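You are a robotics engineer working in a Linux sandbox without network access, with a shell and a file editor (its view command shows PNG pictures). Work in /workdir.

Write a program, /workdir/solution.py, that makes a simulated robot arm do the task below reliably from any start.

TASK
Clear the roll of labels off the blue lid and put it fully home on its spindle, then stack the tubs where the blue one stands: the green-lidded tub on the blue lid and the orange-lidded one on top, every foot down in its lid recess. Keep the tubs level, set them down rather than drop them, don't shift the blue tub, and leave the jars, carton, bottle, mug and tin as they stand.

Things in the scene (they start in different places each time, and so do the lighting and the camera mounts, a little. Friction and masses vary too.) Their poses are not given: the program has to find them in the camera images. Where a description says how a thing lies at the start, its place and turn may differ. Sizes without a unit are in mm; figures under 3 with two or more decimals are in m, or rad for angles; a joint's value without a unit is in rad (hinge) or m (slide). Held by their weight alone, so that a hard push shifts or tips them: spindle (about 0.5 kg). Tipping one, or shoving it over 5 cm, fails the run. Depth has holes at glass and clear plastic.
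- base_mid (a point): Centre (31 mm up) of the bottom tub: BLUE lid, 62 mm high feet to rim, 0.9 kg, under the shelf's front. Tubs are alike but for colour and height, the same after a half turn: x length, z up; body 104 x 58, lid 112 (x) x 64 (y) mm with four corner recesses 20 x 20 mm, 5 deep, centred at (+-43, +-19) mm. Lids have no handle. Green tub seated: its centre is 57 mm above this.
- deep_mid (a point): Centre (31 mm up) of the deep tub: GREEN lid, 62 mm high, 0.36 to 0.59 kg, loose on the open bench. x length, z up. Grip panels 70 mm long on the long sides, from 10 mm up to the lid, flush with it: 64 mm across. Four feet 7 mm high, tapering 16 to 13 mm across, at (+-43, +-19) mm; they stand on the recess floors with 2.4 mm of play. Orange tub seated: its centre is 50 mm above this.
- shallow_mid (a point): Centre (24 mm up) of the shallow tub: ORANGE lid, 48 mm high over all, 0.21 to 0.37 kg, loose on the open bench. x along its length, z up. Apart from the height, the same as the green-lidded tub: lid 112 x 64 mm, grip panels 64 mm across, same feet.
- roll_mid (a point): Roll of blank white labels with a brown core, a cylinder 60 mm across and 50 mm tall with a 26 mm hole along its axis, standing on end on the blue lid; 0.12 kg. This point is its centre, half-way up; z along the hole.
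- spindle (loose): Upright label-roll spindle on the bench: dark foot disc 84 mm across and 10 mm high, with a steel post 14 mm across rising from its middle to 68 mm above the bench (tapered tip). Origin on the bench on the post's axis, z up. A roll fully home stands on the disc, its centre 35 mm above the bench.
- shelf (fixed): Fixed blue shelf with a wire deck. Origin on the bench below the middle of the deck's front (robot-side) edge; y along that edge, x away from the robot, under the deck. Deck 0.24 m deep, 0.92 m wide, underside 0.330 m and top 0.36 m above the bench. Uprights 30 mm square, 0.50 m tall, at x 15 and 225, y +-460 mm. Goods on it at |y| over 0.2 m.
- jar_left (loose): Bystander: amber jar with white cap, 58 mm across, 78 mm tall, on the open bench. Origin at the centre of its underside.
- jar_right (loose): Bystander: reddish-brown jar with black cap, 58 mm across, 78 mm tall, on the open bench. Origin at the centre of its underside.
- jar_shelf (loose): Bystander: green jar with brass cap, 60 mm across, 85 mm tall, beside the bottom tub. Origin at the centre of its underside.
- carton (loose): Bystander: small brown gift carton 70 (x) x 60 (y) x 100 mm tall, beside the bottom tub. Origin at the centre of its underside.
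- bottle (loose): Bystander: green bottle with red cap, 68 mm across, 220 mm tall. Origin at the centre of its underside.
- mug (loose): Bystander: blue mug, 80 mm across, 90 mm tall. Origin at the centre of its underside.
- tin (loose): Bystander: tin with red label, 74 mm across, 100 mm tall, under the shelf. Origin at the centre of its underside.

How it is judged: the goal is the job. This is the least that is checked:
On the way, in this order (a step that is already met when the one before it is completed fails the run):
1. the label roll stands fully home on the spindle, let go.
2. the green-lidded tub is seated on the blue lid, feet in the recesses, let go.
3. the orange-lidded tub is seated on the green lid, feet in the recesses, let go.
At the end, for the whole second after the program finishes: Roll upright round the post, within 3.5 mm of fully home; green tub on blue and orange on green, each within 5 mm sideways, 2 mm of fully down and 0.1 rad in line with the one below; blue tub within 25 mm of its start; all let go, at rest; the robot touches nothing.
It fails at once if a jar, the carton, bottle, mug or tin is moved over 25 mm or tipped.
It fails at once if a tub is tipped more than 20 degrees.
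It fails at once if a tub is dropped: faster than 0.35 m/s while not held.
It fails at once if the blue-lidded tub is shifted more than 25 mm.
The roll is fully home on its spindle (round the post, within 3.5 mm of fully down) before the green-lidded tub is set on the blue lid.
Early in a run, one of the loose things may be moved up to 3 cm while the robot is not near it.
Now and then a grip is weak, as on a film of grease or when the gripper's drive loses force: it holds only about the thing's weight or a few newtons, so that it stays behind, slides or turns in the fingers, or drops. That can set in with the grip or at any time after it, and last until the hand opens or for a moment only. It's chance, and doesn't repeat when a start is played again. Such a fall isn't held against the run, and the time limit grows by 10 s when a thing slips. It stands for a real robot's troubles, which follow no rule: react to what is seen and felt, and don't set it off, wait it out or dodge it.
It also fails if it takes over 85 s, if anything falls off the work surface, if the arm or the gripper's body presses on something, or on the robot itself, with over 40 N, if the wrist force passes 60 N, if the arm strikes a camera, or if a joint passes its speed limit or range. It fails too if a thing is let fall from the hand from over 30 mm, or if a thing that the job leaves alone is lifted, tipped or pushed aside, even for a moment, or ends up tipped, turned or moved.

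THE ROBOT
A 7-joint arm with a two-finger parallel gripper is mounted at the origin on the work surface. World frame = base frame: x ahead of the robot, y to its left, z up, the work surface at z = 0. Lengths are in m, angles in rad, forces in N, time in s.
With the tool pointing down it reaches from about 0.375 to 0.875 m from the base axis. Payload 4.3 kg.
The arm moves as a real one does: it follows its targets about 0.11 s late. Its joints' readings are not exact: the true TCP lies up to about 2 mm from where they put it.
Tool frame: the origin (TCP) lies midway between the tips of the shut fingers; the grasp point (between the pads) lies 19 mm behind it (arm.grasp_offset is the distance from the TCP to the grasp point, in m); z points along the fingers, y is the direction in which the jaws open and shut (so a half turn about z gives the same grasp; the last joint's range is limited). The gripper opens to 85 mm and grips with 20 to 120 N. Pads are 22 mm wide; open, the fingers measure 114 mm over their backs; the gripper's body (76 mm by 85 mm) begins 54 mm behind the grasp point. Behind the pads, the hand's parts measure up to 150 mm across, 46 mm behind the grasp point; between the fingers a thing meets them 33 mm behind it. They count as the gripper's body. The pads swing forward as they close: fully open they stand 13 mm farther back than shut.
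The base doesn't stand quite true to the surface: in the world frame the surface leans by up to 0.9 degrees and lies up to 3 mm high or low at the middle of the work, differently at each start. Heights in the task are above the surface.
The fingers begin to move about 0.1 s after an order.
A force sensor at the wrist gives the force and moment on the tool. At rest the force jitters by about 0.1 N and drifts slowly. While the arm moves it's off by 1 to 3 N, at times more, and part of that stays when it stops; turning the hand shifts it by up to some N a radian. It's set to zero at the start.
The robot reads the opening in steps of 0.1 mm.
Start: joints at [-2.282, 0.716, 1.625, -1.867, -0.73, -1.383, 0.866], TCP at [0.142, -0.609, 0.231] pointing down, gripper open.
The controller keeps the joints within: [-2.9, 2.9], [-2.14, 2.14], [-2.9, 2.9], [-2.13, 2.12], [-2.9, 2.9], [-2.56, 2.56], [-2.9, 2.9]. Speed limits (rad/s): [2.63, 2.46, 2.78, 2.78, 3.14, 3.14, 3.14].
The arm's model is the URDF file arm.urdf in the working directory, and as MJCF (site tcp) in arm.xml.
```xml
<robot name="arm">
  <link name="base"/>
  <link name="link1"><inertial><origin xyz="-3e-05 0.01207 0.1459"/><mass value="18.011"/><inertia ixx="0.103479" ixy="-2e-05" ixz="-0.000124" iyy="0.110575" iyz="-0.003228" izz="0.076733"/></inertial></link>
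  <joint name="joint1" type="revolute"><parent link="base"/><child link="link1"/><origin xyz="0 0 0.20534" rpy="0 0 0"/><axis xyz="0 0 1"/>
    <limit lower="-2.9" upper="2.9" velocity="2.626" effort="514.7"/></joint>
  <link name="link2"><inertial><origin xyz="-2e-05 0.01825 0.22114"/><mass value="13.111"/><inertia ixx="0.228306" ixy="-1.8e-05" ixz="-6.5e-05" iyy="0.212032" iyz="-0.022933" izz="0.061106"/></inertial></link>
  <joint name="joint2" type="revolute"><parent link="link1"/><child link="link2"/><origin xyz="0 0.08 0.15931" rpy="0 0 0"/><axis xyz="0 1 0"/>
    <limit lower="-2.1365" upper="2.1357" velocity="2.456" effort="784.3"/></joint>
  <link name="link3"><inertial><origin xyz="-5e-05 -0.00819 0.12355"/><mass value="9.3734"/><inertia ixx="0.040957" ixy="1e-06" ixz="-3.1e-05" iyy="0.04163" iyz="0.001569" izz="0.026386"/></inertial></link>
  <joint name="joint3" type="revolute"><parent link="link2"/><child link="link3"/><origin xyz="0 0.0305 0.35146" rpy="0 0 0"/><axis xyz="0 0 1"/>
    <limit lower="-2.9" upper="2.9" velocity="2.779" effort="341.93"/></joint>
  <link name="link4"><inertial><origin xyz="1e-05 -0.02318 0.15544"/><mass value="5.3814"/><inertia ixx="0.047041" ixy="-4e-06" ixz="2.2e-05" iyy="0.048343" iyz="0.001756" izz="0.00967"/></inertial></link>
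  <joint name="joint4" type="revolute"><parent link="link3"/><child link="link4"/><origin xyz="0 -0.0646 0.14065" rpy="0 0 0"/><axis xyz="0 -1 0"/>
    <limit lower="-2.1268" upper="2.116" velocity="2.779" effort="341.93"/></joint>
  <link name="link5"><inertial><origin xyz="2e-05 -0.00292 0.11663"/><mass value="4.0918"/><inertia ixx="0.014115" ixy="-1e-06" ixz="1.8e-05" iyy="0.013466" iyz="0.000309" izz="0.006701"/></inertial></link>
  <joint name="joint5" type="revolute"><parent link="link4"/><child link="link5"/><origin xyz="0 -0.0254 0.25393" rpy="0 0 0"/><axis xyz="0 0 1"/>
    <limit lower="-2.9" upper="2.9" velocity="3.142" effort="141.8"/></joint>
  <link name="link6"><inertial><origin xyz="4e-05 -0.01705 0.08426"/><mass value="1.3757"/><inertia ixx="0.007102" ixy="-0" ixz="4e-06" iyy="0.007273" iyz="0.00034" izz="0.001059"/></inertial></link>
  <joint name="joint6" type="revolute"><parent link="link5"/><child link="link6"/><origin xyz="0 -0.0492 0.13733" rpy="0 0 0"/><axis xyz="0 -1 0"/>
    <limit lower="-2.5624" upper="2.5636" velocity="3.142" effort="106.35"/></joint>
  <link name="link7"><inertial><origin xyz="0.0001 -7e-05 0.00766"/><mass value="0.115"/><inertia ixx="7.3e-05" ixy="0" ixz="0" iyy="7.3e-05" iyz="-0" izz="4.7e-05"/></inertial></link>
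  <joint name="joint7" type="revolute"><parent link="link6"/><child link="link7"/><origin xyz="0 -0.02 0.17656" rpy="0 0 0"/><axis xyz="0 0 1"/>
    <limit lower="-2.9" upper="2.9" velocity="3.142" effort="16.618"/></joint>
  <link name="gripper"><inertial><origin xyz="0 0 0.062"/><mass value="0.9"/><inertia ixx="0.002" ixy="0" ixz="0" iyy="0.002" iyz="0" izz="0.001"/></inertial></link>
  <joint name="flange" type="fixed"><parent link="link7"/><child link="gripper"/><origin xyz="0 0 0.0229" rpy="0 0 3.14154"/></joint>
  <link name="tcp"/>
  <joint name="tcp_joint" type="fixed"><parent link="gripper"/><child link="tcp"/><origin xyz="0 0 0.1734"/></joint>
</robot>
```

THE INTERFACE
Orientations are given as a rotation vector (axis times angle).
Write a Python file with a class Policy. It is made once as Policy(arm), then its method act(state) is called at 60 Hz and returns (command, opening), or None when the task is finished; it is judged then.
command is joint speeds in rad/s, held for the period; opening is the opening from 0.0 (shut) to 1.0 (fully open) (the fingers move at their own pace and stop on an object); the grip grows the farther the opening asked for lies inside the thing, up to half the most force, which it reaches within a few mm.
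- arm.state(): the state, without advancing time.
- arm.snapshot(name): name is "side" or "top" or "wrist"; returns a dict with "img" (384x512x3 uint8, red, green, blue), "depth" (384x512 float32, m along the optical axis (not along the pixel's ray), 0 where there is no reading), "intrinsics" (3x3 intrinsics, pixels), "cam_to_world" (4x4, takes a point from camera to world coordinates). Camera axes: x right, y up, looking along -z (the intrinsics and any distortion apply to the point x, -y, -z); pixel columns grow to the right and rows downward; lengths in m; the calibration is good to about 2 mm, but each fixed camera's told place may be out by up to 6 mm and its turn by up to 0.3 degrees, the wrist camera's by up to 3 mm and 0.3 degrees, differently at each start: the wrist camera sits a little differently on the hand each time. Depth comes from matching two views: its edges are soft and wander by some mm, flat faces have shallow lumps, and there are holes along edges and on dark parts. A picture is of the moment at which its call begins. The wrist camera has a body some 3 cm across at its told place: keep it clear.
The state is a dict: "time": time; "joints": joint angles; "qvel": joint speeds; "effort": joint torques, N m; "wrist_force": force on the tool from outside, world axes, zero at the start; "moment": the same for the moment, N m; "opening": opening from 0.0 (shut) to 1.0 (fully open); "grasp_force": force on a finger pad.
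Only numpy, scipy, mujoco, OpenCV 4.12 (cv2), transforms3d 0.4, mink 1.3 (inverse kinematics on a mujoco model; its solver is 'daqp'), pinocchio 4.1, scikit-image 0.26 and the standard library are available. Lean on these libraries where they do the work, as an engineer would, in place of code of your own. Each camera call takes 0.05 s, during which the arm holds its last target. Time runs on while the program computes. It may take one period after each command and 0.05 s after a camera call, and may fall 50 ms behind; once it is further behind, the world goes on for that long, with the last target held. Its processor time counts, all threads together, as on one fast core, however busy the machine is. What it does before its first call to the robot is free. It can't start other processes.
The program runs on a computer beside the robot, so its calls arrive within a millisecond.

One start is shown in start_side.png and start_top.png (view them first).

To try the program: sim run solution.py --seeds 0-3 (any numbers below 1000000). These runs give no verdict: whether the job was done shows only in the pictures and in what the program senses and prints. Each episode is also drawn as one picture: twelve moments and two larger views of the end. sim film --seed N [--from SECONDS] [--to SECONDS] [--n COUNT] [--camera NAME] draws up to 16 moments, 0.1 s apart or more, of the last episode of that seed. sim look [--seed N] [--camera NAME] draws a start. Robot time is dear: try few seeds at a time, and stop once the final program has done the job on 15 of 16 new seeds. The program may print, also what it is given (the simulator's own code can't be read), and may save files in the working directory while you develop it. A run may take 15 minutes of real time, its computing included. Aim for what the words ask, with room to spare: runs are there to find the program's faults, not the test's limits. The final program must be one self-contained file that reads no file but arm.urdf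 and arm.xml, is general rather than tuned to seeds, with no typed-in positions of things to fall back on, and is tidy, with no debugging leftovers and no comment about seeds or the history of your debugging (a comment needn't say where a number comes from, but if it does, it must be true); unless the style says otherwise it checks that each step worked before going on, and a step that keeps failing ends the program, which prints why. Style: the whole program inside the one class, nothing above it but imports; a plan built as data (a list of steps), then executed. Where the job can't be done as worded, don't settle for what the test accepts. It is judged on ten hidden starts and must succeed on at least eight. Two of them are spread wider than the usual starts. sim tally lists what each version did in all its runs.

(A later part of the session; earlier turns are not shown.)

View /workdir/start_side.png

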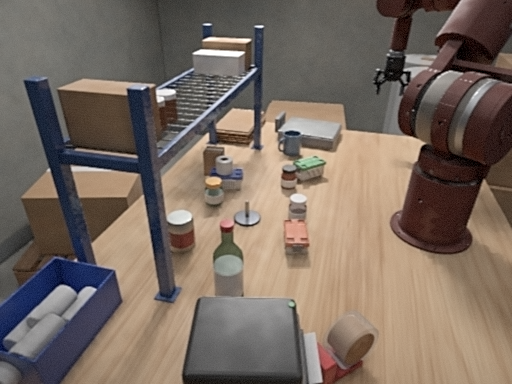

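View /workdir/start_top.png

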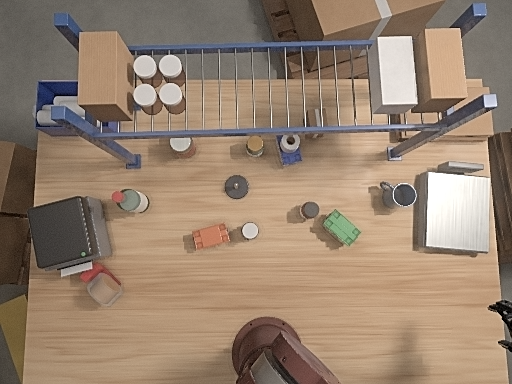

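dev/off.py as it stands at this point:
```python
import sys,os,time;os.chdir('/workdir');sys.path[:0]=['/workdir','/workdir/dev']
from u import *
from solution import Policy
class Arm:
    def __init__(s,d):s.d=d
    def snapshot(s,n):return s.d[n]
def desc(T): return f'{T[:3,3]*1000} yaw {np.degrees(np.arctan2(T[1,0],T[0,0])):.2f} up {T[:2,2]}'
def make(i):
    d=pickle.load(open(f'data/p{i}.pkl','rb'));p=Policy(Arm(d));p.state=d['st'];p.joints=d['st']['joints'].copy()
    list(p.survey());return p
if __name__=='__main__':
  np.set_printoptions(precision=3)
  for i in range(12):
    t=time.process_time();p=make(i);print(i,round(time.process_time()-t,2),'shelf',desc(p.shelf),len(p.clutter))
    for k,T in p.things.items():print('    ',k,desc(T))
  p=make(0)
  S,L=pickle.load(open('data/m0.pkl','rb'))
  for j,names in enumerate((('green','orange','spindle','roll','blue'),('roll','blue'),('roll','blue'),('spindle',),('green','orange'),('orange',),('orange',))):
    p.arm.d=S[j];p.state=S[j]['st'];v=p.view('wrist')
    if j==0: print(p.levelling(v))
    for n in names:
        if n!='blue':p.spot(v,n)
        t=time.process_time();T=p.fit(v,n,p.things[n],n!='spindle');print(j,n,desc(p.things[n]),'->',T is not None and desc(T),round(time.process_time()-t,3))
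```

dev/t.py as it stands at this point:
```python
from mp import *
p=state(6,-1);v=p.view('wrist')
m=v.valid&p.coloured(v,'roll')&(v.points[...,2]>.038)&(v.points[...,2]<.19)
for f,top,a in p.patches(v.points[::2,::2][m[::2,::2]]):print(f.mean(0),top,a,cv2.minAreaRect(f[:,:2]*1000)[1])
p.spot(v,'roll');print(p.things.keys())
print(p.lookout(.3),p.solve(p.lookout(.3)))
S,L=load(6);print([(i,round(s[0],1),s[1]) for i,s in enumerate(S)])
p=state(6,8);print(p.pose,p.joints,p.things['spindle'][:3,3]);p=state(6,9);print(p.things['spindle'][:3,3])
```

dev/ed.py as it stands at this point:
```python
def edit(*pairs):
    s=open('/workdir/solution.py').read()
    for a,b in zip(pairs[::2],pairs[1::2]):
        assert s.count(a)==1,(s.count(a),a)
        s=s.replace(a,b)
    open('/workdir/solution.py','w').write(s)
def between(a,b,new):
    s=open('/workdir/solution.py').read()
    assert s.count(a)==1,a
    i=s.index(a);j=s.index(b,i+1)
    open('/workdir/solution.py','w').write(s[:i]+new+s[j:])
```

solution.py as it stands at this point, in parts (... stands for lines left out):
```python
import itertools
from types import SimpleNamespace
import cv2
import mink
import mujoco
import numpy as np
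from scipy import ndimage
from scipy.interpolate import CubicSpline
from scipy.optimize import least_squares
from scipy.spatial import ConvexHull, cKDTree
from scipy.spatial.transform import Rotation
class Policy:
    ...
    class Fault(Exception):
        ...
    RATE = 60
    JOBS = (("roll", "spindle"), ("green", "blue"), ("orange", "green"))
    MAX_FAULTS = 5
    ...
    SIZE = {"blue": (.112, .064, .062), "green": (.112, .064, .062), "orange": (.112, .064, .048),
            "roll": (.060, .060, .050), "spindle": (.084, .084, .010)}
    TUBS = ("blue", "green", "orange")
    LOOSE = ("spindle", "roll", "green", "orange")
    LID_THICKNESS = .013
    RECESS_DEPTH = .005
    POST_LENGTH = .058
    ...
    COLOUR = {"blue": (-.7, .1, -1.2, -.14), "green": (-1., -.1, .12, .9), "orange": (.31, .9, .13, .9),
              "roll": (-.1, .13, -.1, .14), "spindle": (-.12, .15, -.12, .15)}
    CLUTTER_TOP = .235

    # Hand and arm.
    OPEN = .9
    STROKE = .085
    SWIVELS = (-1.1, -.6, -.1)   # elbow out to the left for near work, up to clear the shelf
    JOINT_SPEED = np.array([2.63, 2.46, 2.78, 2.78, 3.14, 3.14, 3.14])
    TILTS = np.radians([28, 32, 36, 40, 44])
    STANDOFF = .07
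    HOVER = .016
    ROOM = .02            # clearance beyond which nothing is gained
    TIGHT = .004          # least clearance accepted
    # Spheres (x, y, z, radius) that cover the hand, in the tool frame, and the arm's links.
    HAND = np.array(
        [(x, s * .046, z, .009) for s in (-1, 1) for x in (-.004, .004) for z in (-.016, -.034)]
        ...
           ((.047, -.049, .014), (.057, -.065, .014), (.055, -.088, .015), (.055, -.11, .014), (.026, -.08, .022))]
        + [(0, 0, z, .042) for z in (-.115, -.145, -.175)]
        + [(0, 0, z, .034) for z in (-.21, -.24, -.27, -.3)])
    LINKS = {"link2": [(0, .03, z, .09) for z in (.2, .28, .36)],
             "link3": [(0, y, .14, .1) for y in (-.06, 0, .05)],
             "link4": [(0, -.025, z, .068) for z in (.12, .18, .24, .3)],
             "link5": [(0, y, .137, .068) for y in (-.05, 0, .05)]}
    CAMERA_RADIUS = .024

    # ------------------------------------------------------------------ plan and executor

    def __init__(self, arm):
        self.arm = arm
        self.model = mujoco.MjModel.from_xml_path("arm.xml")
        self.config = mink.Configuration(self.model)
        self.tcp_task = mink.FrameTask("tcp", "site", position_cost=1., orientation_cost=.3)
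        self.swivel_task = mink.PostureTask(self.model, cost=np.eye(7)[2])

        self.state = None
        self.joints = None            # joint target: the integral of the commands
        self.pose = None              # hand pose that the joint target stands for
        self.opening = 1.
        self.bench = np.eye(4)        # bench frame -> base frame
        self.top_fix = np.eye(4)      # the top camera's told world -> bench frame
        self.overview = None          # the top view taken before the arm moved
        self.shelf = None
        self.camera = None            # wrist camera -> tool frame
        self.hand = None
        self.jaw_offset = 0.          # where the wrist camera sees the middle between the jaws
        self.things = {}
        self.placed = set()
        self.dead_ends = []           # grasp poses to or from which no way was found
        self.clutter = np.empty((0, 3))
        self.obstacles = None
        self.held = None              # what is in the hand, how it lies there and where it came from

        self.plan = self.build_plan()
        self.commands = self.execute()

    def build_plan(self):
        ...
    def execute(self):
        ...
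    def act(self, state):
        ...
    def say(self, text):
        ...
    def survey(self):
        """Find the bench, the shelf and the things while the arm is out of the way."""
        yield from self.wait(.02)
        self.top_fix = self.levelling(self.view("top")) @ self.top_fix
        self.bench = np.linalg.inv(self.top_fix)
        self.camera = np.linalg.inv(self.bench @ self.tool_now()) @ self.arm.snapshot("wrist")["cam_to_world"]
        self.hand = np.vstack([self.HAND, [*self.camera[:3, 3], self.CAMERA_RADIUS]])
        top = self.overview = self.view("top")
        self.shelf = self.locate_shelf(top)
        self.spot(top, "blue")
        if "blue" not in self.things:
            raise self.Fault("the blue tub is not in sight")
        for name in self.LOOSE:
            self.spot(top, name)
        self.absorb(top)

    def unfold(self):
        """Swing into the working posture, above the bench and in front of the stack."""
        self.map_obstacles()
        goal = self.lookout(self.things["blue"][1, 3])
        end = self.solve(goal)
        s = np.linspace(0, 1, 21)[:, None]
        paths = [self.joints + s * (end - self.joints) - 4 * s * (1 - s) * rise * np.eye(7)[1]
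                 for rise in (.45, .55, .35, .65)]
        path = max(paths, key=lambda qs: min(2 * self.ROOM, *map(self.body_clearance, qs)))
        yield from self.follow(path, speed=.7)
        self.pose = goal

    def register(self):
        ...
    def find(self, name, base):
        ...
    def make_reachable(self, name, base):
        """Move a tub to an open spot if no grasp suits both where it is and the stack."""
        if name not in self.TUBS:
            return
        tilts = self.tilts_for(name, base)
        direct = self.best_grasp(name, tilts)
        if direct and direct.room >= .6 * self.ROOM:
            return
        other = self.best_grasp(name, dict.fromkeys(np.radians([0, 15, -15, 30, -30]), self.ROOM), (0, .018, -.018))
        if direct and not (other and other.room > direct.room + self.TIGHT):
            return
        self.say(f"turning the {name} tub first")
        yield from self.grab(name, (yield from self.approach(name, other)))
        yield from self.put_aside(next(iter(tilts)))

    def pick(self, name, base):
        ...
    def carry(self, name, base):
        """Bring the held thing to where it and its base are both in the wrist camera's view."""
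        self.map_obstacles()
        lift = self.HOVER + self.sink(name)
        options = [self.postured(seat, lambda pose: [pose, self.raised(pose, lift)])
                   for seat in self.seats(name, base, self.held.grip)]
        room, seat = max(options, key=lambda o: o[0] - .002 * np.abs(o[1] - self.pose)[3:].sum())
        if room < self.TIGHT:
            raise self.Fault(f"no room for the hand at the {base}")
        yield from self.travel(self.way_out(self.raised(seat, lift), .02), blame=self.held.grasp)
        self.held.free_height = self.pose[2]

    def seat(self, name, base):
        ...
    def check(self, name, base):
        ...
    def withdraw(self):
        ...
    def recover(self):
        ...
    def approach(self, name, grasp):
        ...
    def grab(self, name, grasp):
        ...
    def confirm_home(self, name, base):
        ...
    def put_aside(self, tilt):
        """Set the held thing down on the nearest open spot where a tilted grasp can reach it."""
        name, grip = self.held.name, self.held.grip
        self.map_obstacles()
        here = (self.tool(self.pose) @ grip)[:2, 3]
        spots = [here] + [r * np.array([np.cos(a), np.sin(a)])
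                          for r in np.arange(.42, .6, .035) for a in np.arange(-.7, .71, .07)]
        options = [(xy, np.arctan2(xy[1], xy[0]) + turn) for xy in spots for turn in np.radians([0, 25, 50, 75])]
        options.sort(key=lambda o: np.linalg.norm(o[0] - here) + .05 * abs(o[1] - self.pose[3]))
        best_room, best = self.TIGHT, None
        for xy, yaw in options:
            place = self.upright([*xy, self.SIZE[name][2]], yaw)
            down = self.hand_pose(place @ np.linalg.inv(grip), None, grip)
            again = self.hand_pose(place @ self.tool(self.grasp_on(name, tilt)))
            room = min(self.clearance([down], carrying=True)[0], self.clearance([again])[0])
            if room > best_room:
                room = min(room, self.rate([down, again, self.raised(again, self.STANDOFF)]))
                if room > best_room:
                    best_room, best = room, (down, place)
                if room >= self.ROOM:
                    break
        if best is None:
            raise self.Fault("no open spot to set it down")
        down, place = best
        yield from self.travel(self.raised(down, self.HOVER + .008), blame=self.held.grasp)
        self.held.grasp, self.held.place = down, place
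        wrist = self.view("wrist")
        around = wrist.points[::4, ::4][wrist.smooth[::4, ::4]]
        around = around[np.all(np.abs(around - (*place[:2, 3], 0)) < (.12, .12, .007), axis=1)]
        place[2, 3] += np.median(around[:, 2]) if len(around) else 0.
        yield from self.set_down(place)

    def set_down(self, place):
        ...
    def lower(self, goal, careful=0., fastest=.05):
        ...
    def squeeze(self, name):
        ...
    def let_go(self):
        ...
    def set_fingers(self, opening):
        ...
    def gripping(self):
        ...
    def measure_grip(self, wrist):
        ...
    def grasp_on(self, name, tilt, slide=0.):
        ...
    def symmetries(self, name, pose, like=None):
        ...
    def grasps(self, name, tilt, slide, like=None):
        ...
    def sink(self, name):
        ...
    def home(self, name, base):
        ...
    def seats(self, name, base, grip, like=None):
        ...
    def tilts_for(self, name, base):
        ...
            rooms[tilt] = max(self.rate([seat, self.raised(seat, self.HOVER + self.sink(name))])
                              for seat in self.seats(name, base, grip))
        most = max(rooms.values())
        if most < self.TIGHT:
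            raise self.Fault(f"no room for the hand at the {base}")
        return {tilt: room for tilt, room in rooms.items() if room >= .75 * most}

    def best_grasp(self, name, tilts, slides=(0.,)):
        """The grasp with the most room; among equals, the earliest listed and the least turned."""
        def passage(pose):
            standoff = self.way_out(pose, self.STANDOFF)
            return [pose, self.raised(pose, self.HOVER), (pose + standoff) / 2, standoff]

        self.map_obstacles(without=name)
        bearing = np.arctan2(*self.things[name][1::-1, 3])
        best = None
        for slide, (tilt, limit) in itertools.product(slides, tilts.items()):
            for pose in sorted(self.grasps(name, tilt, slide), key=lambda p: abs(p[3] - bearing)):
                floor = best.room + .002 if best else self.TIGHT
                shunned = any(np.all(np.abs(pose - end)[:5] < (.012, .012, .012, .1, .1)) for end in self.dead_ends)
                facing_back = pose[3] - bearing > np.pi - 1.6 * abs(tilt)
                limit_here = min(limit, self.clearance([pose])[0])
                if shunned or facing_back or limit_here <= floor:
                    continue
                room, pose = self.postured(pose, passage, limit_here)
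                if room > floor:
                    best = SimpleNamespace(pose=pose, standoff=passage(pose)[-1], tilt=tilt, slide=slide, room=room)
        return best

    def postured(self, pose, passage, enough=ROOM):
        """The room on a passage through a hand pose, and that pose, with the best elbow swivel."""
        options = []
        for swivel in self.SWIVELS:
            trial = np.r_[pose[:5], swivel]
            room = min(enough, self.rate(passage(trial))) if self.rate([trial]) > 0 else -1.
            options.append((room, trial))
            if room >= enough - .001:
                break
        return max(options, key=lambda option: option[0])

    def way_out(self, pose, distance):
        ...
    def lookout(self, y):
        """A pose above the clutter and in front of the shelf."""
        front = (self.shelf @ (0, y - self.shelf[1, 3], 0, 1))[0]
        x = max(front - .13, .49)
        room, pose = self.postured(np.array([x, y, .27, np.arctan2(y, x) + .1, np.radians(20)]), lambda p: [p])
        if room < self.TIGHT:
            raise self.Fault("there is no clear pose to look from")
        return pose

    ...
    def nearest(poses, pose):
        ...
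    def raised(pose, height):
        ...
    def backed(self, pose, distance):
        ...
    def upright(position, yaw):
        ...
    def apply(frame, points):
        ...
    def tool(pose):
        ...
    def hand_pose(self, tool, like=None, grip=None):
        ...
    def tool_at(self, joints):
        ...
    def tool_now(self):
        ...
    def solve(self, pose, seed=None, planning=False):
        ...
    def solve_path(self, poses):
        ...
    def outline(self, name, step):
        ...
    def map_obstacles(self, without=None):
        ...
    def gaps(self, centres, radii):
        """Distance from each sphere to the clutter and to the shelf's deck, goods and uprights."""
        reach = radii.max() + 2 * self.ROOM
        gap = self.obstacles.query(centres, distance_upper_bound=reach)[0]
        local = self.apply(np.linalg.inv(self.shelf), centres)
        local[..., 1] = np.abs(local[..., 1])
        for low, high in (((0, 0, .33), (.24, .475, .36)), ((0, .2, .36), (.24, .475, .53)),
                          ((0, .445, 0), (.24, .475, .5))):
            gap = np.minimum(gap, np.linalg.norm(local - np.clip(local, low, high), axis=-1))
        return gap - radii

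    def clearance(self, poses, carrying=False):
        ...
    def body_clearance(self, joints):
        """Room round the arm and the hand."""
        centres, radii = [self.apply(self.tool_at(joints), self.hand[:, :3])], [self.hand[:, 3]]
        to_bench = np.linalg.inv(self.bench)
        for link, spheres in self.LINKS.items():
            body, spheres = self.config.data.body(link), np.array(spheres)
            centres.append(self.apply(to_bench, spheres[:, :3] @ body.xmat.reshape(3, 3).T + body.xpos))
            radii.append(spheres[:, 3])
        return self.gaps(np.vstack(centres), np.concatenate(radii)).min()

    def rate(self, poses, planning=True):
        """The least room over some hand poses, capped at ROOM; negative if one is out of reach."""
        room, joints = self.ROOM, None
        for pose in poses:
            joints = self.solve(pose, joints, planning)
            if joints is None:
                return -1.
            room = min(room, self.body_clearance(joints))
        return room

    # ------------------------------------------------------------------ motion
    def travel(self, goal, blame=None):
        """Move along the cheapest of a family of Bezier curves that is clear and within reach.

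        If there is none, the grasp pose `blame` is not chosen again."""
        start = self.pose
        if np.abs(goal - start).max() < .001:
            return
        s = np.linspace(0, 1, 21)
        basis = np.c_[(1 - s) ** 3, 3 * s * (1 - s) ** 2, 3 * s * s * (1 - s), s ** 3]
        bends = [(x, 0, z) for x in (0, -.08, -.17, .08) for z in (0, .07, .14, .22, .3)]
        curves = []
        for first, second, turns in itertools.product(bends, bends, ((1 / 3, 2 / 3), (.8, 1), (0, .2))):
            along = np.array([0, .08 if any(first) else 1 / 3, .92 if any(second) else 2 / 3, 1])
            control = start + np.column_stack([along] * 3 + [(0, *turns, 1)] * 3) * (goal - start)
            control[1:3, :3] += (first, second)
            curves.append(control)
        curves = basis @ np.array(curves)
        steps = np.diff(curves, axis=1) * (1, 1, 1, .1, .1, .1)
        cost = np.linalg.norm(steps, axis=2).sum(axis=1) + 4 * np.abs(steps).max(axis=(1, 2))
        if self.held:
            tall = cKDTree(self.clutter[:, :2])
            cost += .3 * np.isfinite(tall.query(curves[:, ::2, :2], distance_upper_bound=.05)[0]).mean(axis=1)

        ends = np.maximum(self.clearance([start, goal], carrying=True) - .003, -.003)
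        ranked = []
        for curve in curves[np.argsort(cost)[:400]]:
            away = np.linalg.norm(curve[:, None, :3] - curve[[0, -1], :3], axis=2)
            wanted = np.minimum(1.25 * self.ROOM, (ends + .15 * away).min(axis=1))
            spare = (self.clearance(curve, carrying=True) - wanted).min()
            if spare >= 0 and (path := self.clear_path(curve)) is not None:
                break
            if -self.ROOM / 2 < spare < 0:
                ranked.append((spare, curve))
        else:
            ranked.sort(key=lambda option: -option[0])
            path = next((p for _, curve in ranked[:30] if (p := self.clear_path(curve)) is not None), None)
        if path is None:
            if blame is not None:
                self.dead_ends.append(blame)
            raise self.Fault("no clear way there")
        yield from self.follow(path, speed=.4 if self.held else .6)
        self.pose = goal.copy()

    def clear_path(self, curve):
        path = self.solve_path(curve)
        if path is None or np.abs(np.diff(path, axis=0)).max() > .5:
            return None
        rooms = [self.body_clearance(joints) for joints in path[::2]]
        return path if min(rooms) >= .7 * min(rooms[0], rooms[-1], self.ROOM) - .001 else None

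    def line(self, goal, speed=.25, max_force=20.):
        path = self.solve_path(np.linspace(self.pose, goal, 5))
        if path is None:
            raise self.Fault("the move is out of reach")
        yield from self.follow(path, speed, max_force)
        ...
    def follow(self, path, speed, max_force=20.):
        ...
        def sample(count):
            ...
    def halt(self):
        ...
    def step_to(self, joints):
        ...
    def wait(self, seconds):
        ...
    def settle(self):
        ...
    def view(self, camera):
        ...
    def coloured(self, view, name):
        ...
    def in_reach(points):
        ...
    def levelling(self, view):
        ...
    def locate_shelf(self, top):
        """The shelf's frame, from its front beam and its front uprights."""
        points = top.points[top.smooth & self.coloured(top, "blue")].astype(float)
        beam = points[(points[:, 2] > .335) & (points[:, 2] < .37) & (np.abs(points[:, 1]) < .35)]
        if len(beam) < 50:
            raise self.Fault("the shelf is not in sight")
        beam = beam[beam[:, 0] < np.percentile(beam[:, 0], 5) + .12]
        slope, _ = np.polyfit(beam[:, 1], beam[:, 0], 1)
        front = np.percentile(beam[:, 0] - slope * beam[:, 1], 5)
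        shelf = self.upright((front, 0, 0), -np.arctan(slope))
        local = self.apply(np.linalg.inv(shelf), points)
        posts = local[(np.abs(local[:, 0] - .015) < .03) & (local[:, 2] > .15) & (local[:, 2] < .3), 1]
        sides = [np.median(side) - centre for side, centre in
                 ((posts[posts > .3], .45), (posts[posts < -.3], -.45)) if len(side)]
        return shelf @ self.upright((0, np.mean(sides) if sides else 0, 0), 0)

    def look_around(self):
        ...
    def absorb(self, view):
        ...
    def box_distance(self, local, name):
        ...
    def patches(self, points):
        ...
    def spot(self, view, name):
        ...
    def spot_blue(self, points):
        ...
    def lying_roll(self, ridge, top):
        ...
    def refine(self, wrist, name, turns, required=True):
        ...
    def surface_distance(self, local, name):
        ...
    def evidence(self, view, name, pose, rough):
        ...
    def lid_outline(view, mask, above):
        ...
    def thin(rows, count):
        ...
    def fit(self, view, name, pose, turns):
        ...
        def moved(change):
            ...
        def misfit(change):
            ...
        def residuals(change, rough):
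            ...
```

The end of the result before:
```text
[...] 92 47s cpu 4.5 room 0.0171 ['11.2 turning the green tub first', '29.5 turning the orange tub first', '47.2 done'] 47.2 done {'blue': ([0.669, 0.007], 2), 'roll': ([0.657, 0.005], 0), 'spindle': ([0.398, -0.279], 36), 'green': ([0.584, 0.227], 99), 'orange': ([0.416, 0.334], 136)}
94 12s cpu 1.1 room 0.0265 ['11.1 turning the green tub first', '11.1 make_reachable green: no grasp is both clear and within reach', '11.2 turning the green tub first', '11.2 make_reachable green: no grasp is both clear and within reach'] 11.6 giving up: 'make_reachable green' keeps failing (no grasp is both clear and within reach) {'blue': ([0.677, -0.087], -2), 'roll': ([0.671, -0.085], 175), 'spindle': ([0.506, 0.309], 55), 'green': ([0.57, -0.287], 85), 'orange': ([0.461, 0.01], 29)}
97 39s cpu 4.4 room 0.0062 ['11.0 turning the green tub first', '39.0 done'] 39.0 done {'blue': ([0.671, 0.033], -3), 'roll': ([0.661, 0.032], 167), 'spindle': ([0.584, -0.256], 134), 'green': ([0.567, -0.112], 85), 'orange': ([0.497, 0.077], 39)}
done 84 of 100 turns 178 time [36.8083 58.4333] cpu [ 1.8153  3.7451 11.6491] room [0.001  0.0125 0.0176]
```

```bash
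cd /workdir/dev; cat > t.py <<'E'
from off import *
for i,name,ov in ((7,'green',None),(4,'orange',None),(5,'orange',None),(2,'orange',(.578,-.272,126)),(5,'green',(.559,.289,114))):
    p=make(i)
    if ov:p.things[name]=p.upright((*ov[:2],p.SIZE[name][2]),np.radians(ov[2]))
    p.map_obstacles(without=name);print(i,name,p.things[name][:3,3],p.shelf[:2,3])
    for t in (0,-15,-30,15,32):
        for g in p.grasps(name,np.radians(t),0):
            o=[]
            for sw in (-1.6,-1.1,-.6,-.1,.4,.9,1.4):
                g[5]=sw;q=p.solve(g,None,True);o.append('  --  ' if q is None else f'{p.body_clearance(q)*1000:6.0f}')
            print('  ',t,f'{np.degrees(g[3]):5.0f} hand {p.clearance([g])[0]*1000:4.0f}',*o)
E
python t.py
```

```text
7 green [ 0.5681 -0.3192  0.0637] [0.6409 0.    ]
   0    69 hand   31    -68    -68    -68    -62    -16      2      7
   0  -111 hand   31   --     --     --     --     --     --     --  
   -15    69 hand    7    -68    -62    -63    -42    -28    -23    -21
   -15  -111 hand   20   --     --     --     --     --     --     --  
   -30    69 hand    6    -68    -68    -65    -56    -51    -48   --  
   -30  -111 hand    7   --     --     --     --     --     --     --  
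   15    69 hand   20    -68    -68    -68    -59    -28     16     20
   15  -111 hand    7   --     --     --     --     --     --     --  
   32    69 hand    6    -52    -52    -48    -39    -20      6      6
   32  -111 hand    8   --     --     --     --     --     --     --  
4 orange [ 0.579  -0.1892  0.0503] [0.6455 0.0011]
   0    81 hand   24    -34    -34    -34    -25     -2      3   --  
   0   -99 hand   24   --     --     --     --     --     --     --  
   -15    81 hand   18    -68    -68    -60    -14     -7     -3   --  
   -15   -99 hand   34   --     --     --     --     --     --     --  
   -30    81 hand   24    -54    -48    -29    -19    -15   --     --  
   -30   -99 hand   47   --     --     --     --     --     --     --  
   15    81 hand   34    -68    -68    -68    -60    -22      3     10
   15   -99 hand   18   --     --     --     --     --     --     --  
   32    81 hand   47    -68    -68    -68    -68    -54    -13     16
   32   -99 hand   23   --     --     --     --     --     --     --  
5 orange [0.5291 0.3929 0.0496] [0.6119 0.003 ]
   0   100 hand    2    -11     -4      2      2      2   --     --  
   0   280 hand    2    -11     -4      2      2      2      2      2
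   -15   100 hand  -11    -11    -11    -11    -11    -11   --     --  
   -15   280 hand   10    -52    -50    -32    -11     -3      4      5
   -30   100 hand  -11    -11    -11    -11    -11    -11   --     --  
   -30   280 hand   10    -68    -68    -68    -63    -24    -13   --  
   15   100 hand   10    -52    -50    -32    -11     -3      4   --  
   15   280 hand  -11    -11    -11    -11    -11    -11    -11    -11
   32   100 hand   10    -68    -68    -68    -68    -34    -15   --  
   32   280 hand  -11    -11    -11    -11    -11    -11    -11    -11
2 orange [ 0.578 -0.272  0.048] [0.6376 0.0357]
   0   126 hand   38    -68    -68    -68    -50      1     12     16
   0   -54 hand   41   --     --     --     --     --     --     --  
   -15   126 hand   82    -58    -50    -32   --       68   --     --  
   -15   -54 hand    6   --     --     --     --     --     --     --  
   -30   126 hand  125    -11    -11   --     --     --     --     --  
   -30   -54 hand  -11   --     --     --     --     --     --     --  
   15   126 hand    6    -68    -68    -68    -68    -68    -45    -39
   15   -54 hand   39   --     --     --     --     --     --     --  
   32   126 hand  -18    -68    -68    -68    -68    -68    -68    -68
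   32   -54 hand   -0     -5     -5   --     --     --     --     --  
5 green [0.559 0.289 0.062] [0.6119 0.003 ]
   0   114 hand    6    -68    -55    -27    -20    -13    -10     -9
   0   294 hand    6    -68    -55    -27    -20    -13    -10     -9
   -15   114 hand   33    -14      6     13     20     24     25   --  
   -15   294 hand  -18    -68    -68    -68    -61    -54    -47    -43
   -30   114 hand   30     30     30     30     30     30   --     --  
   -30   294 hand    3    -68    -68    -68    -68    -68    -62    -64
   15   114 hand  -18    -68    -68    -68    -61    -54    -47    -43
   15   294 hand   33    -14      6     13     20     24     25     25
   32   114 hand    7    -68    -68    -68    -68    -68    -67    -68
   32   294 hand   29     29     29     29     29     29     29     29
```

```bash
cd /workdir/dev; python - <<'E'
from ed import *
between('    LINKS = {','    CAMERA_RADIUS','''    LINKS = {"link2": np.array([(0, .03, z, .09) for z in (.2, .28, .36)]),
             "link3": np.array([(0, y, .14, .088) for y in (-.04, .025)]
                               + [(.062 * np.cos(a), y, .14 + .062 * np.sin(a), .03)
                                  for y in (-.088, .073) for a in np.arange(8) * np.pi / 4]),
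             "link4": np.array([(0, -.025, z, .067) for z in (.12, .17, .22, .27, .31)]),
             "link5": np.array([(0, y, .137, .063) for y in (-.025, .025)]
                               + [(.044 * np.cos(a), y, .137 + .044 * np.sin(a), .021)
                                  for y in (-.065, .065) for a in np.arange(8) * np.pi / 4])}
''')
edit('''    SWIVELS = (-1.1, -.6, -.1)   # elbow out to the left for near work, up to clear the shelf
''','''    SWIVELS = (-1.1, -.6, -.1, .4, .9, 1.4)   # elbow left for near work; up or right to clear the shelf
''',
'''            body, spheres = self.config.data.body(link), np.array(spheres)
''','''            body = self.config.data.body(link)
''',
'''        for low, high in (((0, 0, .33), (.24, .475, .36)), ((0, .2, .36), (.24, .475, .53)),
                          ((0, .445, 0), (.24, .475, .5))):''','''        for low, high in (((0, 0, .33), (.24, .475, .36)), ((self.goods_front, .2, .36), (.24, .475, .53)),
                          ((0, .445, 0), (.03, .475, .5))):''',
'''        self.shelf = self.locate_shelf(top)
''','''        self.locate_shelf(top)
''',
'''        self.shelf = None
''','''        self.shelf = None
        self.goods_front = 0.         # how far back the goods on the shelf begin
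''',
'''        """The shelf's frame, from its front beam and its front uprights."""''','''        """Find the shelf's frame, from its front beam and uprights, and the front of its goods."""''',
'''        return shelf @ self.upright((0, np.mean(sides) if sides else 0, 0), 0)
''','''        self.shelf = shelf @ self.upright((0, np.mean(sides) if sides else 0, 0), 0)
        local = self.apply(np.linalg.inv(self.shelf), top.points[top.smooth])
        goods = local[np.all(np.abs(local - (.1, 0, .49)) < (.15, .42, .11), axis=1), 0]
        self.goods_front = np.percentile(goods, .5) - .005 if len(goods) else 0.
''',
'''    def postured(self, pose, passage, enough=ROOM):''','''    def postured(self, pose, passage, swivels, enough=ROOM):''',
'for swivel in self.SWIVELS:','for swivel in swivels:',
'self.postured(pose, passage, limit_here)','self.postured(pose, passage, swivels, limit_here)',
'def best_grasp(self, name, tilts, slides=(0.,)):','def best_grasp(self, name, tilts, slides=(0.,), swivels=SWIVELS[:3]):',
'''        other = self.best_grasp(name, dict.fromkeys(np.radians([0, 15, -15, 30, -30]), self.ROOM), (0, .018, -.018))''',
'''        other = self.best_grasp(name, dict.fromkeys(self.TURNING_TILTS, .8 * self.ROOM), (0, .018, -.018), self.SWIVELS)''',
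'''    STANDOFF = .07''','''    TURNING_TILTS = np.radians([0, 15, -15, 30, -30])
    STANDOFF = .07''',
'[pose, self.raised(pose, lift)])','[pose, self.raised(pose, lift)], self.SWIVELS[:3])',
'''        room, pose = self.postured(np.array([x, y, .27, np.arctan2(y, x) + .1, np.radians(20)]), lambda p: [p])''',
'''        pose = np.array([x, y, .27, np.arctan2(y, x) + .1, np.radians(20)])
        room, pose = self.postured(pose, lambda p: [p], self.SWIVELS[:3])''',
'''                room = min(room, self.rate([down, again, self.raised(again, self.STANDOFF)]))
''','''                room = min(room, self.rate([again, self.raised(again, self.STANDOFF)]))
            if room > best_room:
                room, down = self.postured(down, lambda p: [p, self.raised(p, self.STANDOFF)], swivels, room)
''',
'''                if room >= self.ROOM:
                    break
        if best is None''','''                if room >= .9 * self.ROOM:
                    break
        if best is None''',
'''        best_room, best = self.TIGHT, None
''','''        swivels = sorted(self.SWIVELS, key=lambda swivel: abs(swivel - self.pose[5]))[:3]
        best_room, best = self.TIGHT, None
''','''for turn in np.radians([0, 25, 50, 75])]''','''for turn in np.radians([0, 25, 50, 75, 95])]''')
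between('        s = np.linspace(0, 1, 21)\n        basis','        ends = np.maximum','''        curves = self.curves(start, goal)
''')
edit('''        for curve in curves[np.argsort(cost)[:400]]:''','''        for curve in curves:''',
'''    def clear_path(self, curve):
        path = self.solve_path(curve)
        if path is None or np.abs(np.diff(path, axis=0)).max() > .5:
            return None
        rooms = [self.body_clearance(joints) for joints in path[::2]]
        return path if min(rooms) >= .7 * min(rooms[0], rooms[-1], self.ROOM) - .001 else None
''','''    def curves(self, start, goal):
        """Candidate ways, short ones first, thinning out among the long ones."""
        bends = np.array([(x, 0, z) for x in (0, -.08, -.17, .08) for z in (0, .07, .14, .22, .3)])
        timings = np.array([(1 / 3, 2 / 3), (.85, 1), (0, .15)])
        swivel_timings = 3 if abs(goal[5] - start[5]) > .01 else 1
        first, second, turn, swivel = np.indices((len(bends), len(bends), 3, swivel_timings)).reshape(4, -1)
        along = np.c_[np.where(first, .08, 1 / 3), np.where(second, .92, 2 / 3)]
        inner = start + np.stack([along] * 3 + [timings[turn]] * 2 + [timings[swivel]], axis=-1) * (goal - start)
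        inner[..., :3] += bends[np.c_[first, second]]
        s = np.linspace(0, 1, 21)[:, None]
        curves = (1 - s) ** 3 * start + 3 * s * (1 - s) * np.c_[1 - s, s] @ inner + s ** 3 * goal
        steps = np.diff(curves, axis=1) * (1, 1, 1, .1, .1, .1)
        cost = np.linalg.norm(steps, axis=2).sum(axis=1) + 4 * np.abs(steps).max(axis=(1, 2))
        if self.held:
            # A load should not pass over a bystander when there is a short way round.
            beneath = cKDTree(self.clutter[::4, :2]).query(curves[:, ::2, :2], distance_upper_bound=.05)[0]
            cost += .3 * np.isfinite(beneath).mean(axis=1)
        return curves[np.argsort(cost)[np.unique(np.geomspace(1, len(cost), 400).astype(int)) - 1]]

    def clear_path(self, curve, least):
        """Joint waypoints for a curve, or None unless the whole arm keeps `least` room on it."""
        if self.rate(curve[4:-1:4], planning=False, least=least) < least:
            return None
        path = self.solve_path(curve)
        if path is None or np.abs(np.diff(path, axis=0)).max() > .5:
            return None
        return path if min(map(self.body_clearance, path[1:-1])) >= least else None
''',
'''        ranked = []
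''','''        least = max(.7 * self.rate([start], planning=False), 0.)
        least = min(least, .7 * self.rate([goal], planning=False)) - .001
        ranked = []
''',
'(path := self.clear_path(curve))','(path := self.clear_path(curve, least))',
'''            path = next((p for _, curve in ranked[:30] if (p := self.clear_path(curve)) is not None), None)''',
'''            paths = (self.clear_path(curve, least) for _, curve in ranked[:40])
            path = next((path for path in paths if path is not None), None)''',
'def rate(self, poses, planning=True):','def rate(self, poses, planning=True, least=0.):',
'''            room = min(room, self.body_clearance(joints))
''','''            room = min(room, self.body_clearance(joints))
            if room < least:
                break
''',
'''        """The least room over some hand poses, capped at ROOM; negative if one is out of reach."""''',
'''        """The smallest room at some hand poses, capped at ROOM; negative if one is out of reach.

        The search stops at the first pose with less than `least`."""''')
E
python -c "
from off import *
print([round(make(i).goods_front,3) for i in range(12)])"
OMP_NUM_THREADS=1 OPENBLAS_NUM_THREADS=1 python fake.py 0 100
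```

```text
[np.float64(0.034), np.float64(0.032), np.float64(0.034), np.float64(0.032), np.float64(0.033), np.float64(0.033), np.float64(0.032), np.float64(0.031), np.float64(0.033), np.float64(0.033), np.float64(0.033), np.float64(0.032)]
29 45s cpu 3.4 room 0.0171 ['11.0 turning the green tub first', '14.8 make_reachable green: no clear way there', '18.2 turning the green tub first', '45.2 done'] 45.2 done {'blue': ([0.635, -0.022], 3), 'roll': ([0.619, -0.014], 133), 'spindle': ([0.431, 0.23], 111), 'green': ([0.559, 0.289], 114), 'orange': ([0.445, -0.005], 49)}
89 59s cpu 6.3 room 0.0178 ['10.5 turning the green tub first', '26.5 turning the orange tub first', '30.1 make_reachable orange: no clear way there', '33.4 turning the orange tub first'] 59.4 giving up: 'make_reachable orange' keeps failing (no clear way there) {'blue': ([0.635, -0.022], 3), 'roll': ([0.619, -0.014], 133), 'spindle': ([0.489, 0.216], 132), 'green': ([0.42, -0.004], 170), 'orange': ([0.528, 0.347], 80)}
done 99 of 100 turns 118 time [37.5667 59.4333] cpu [1.1197 1.7683 6.345 ] room [0.0055 0.0143 0.0176]
```

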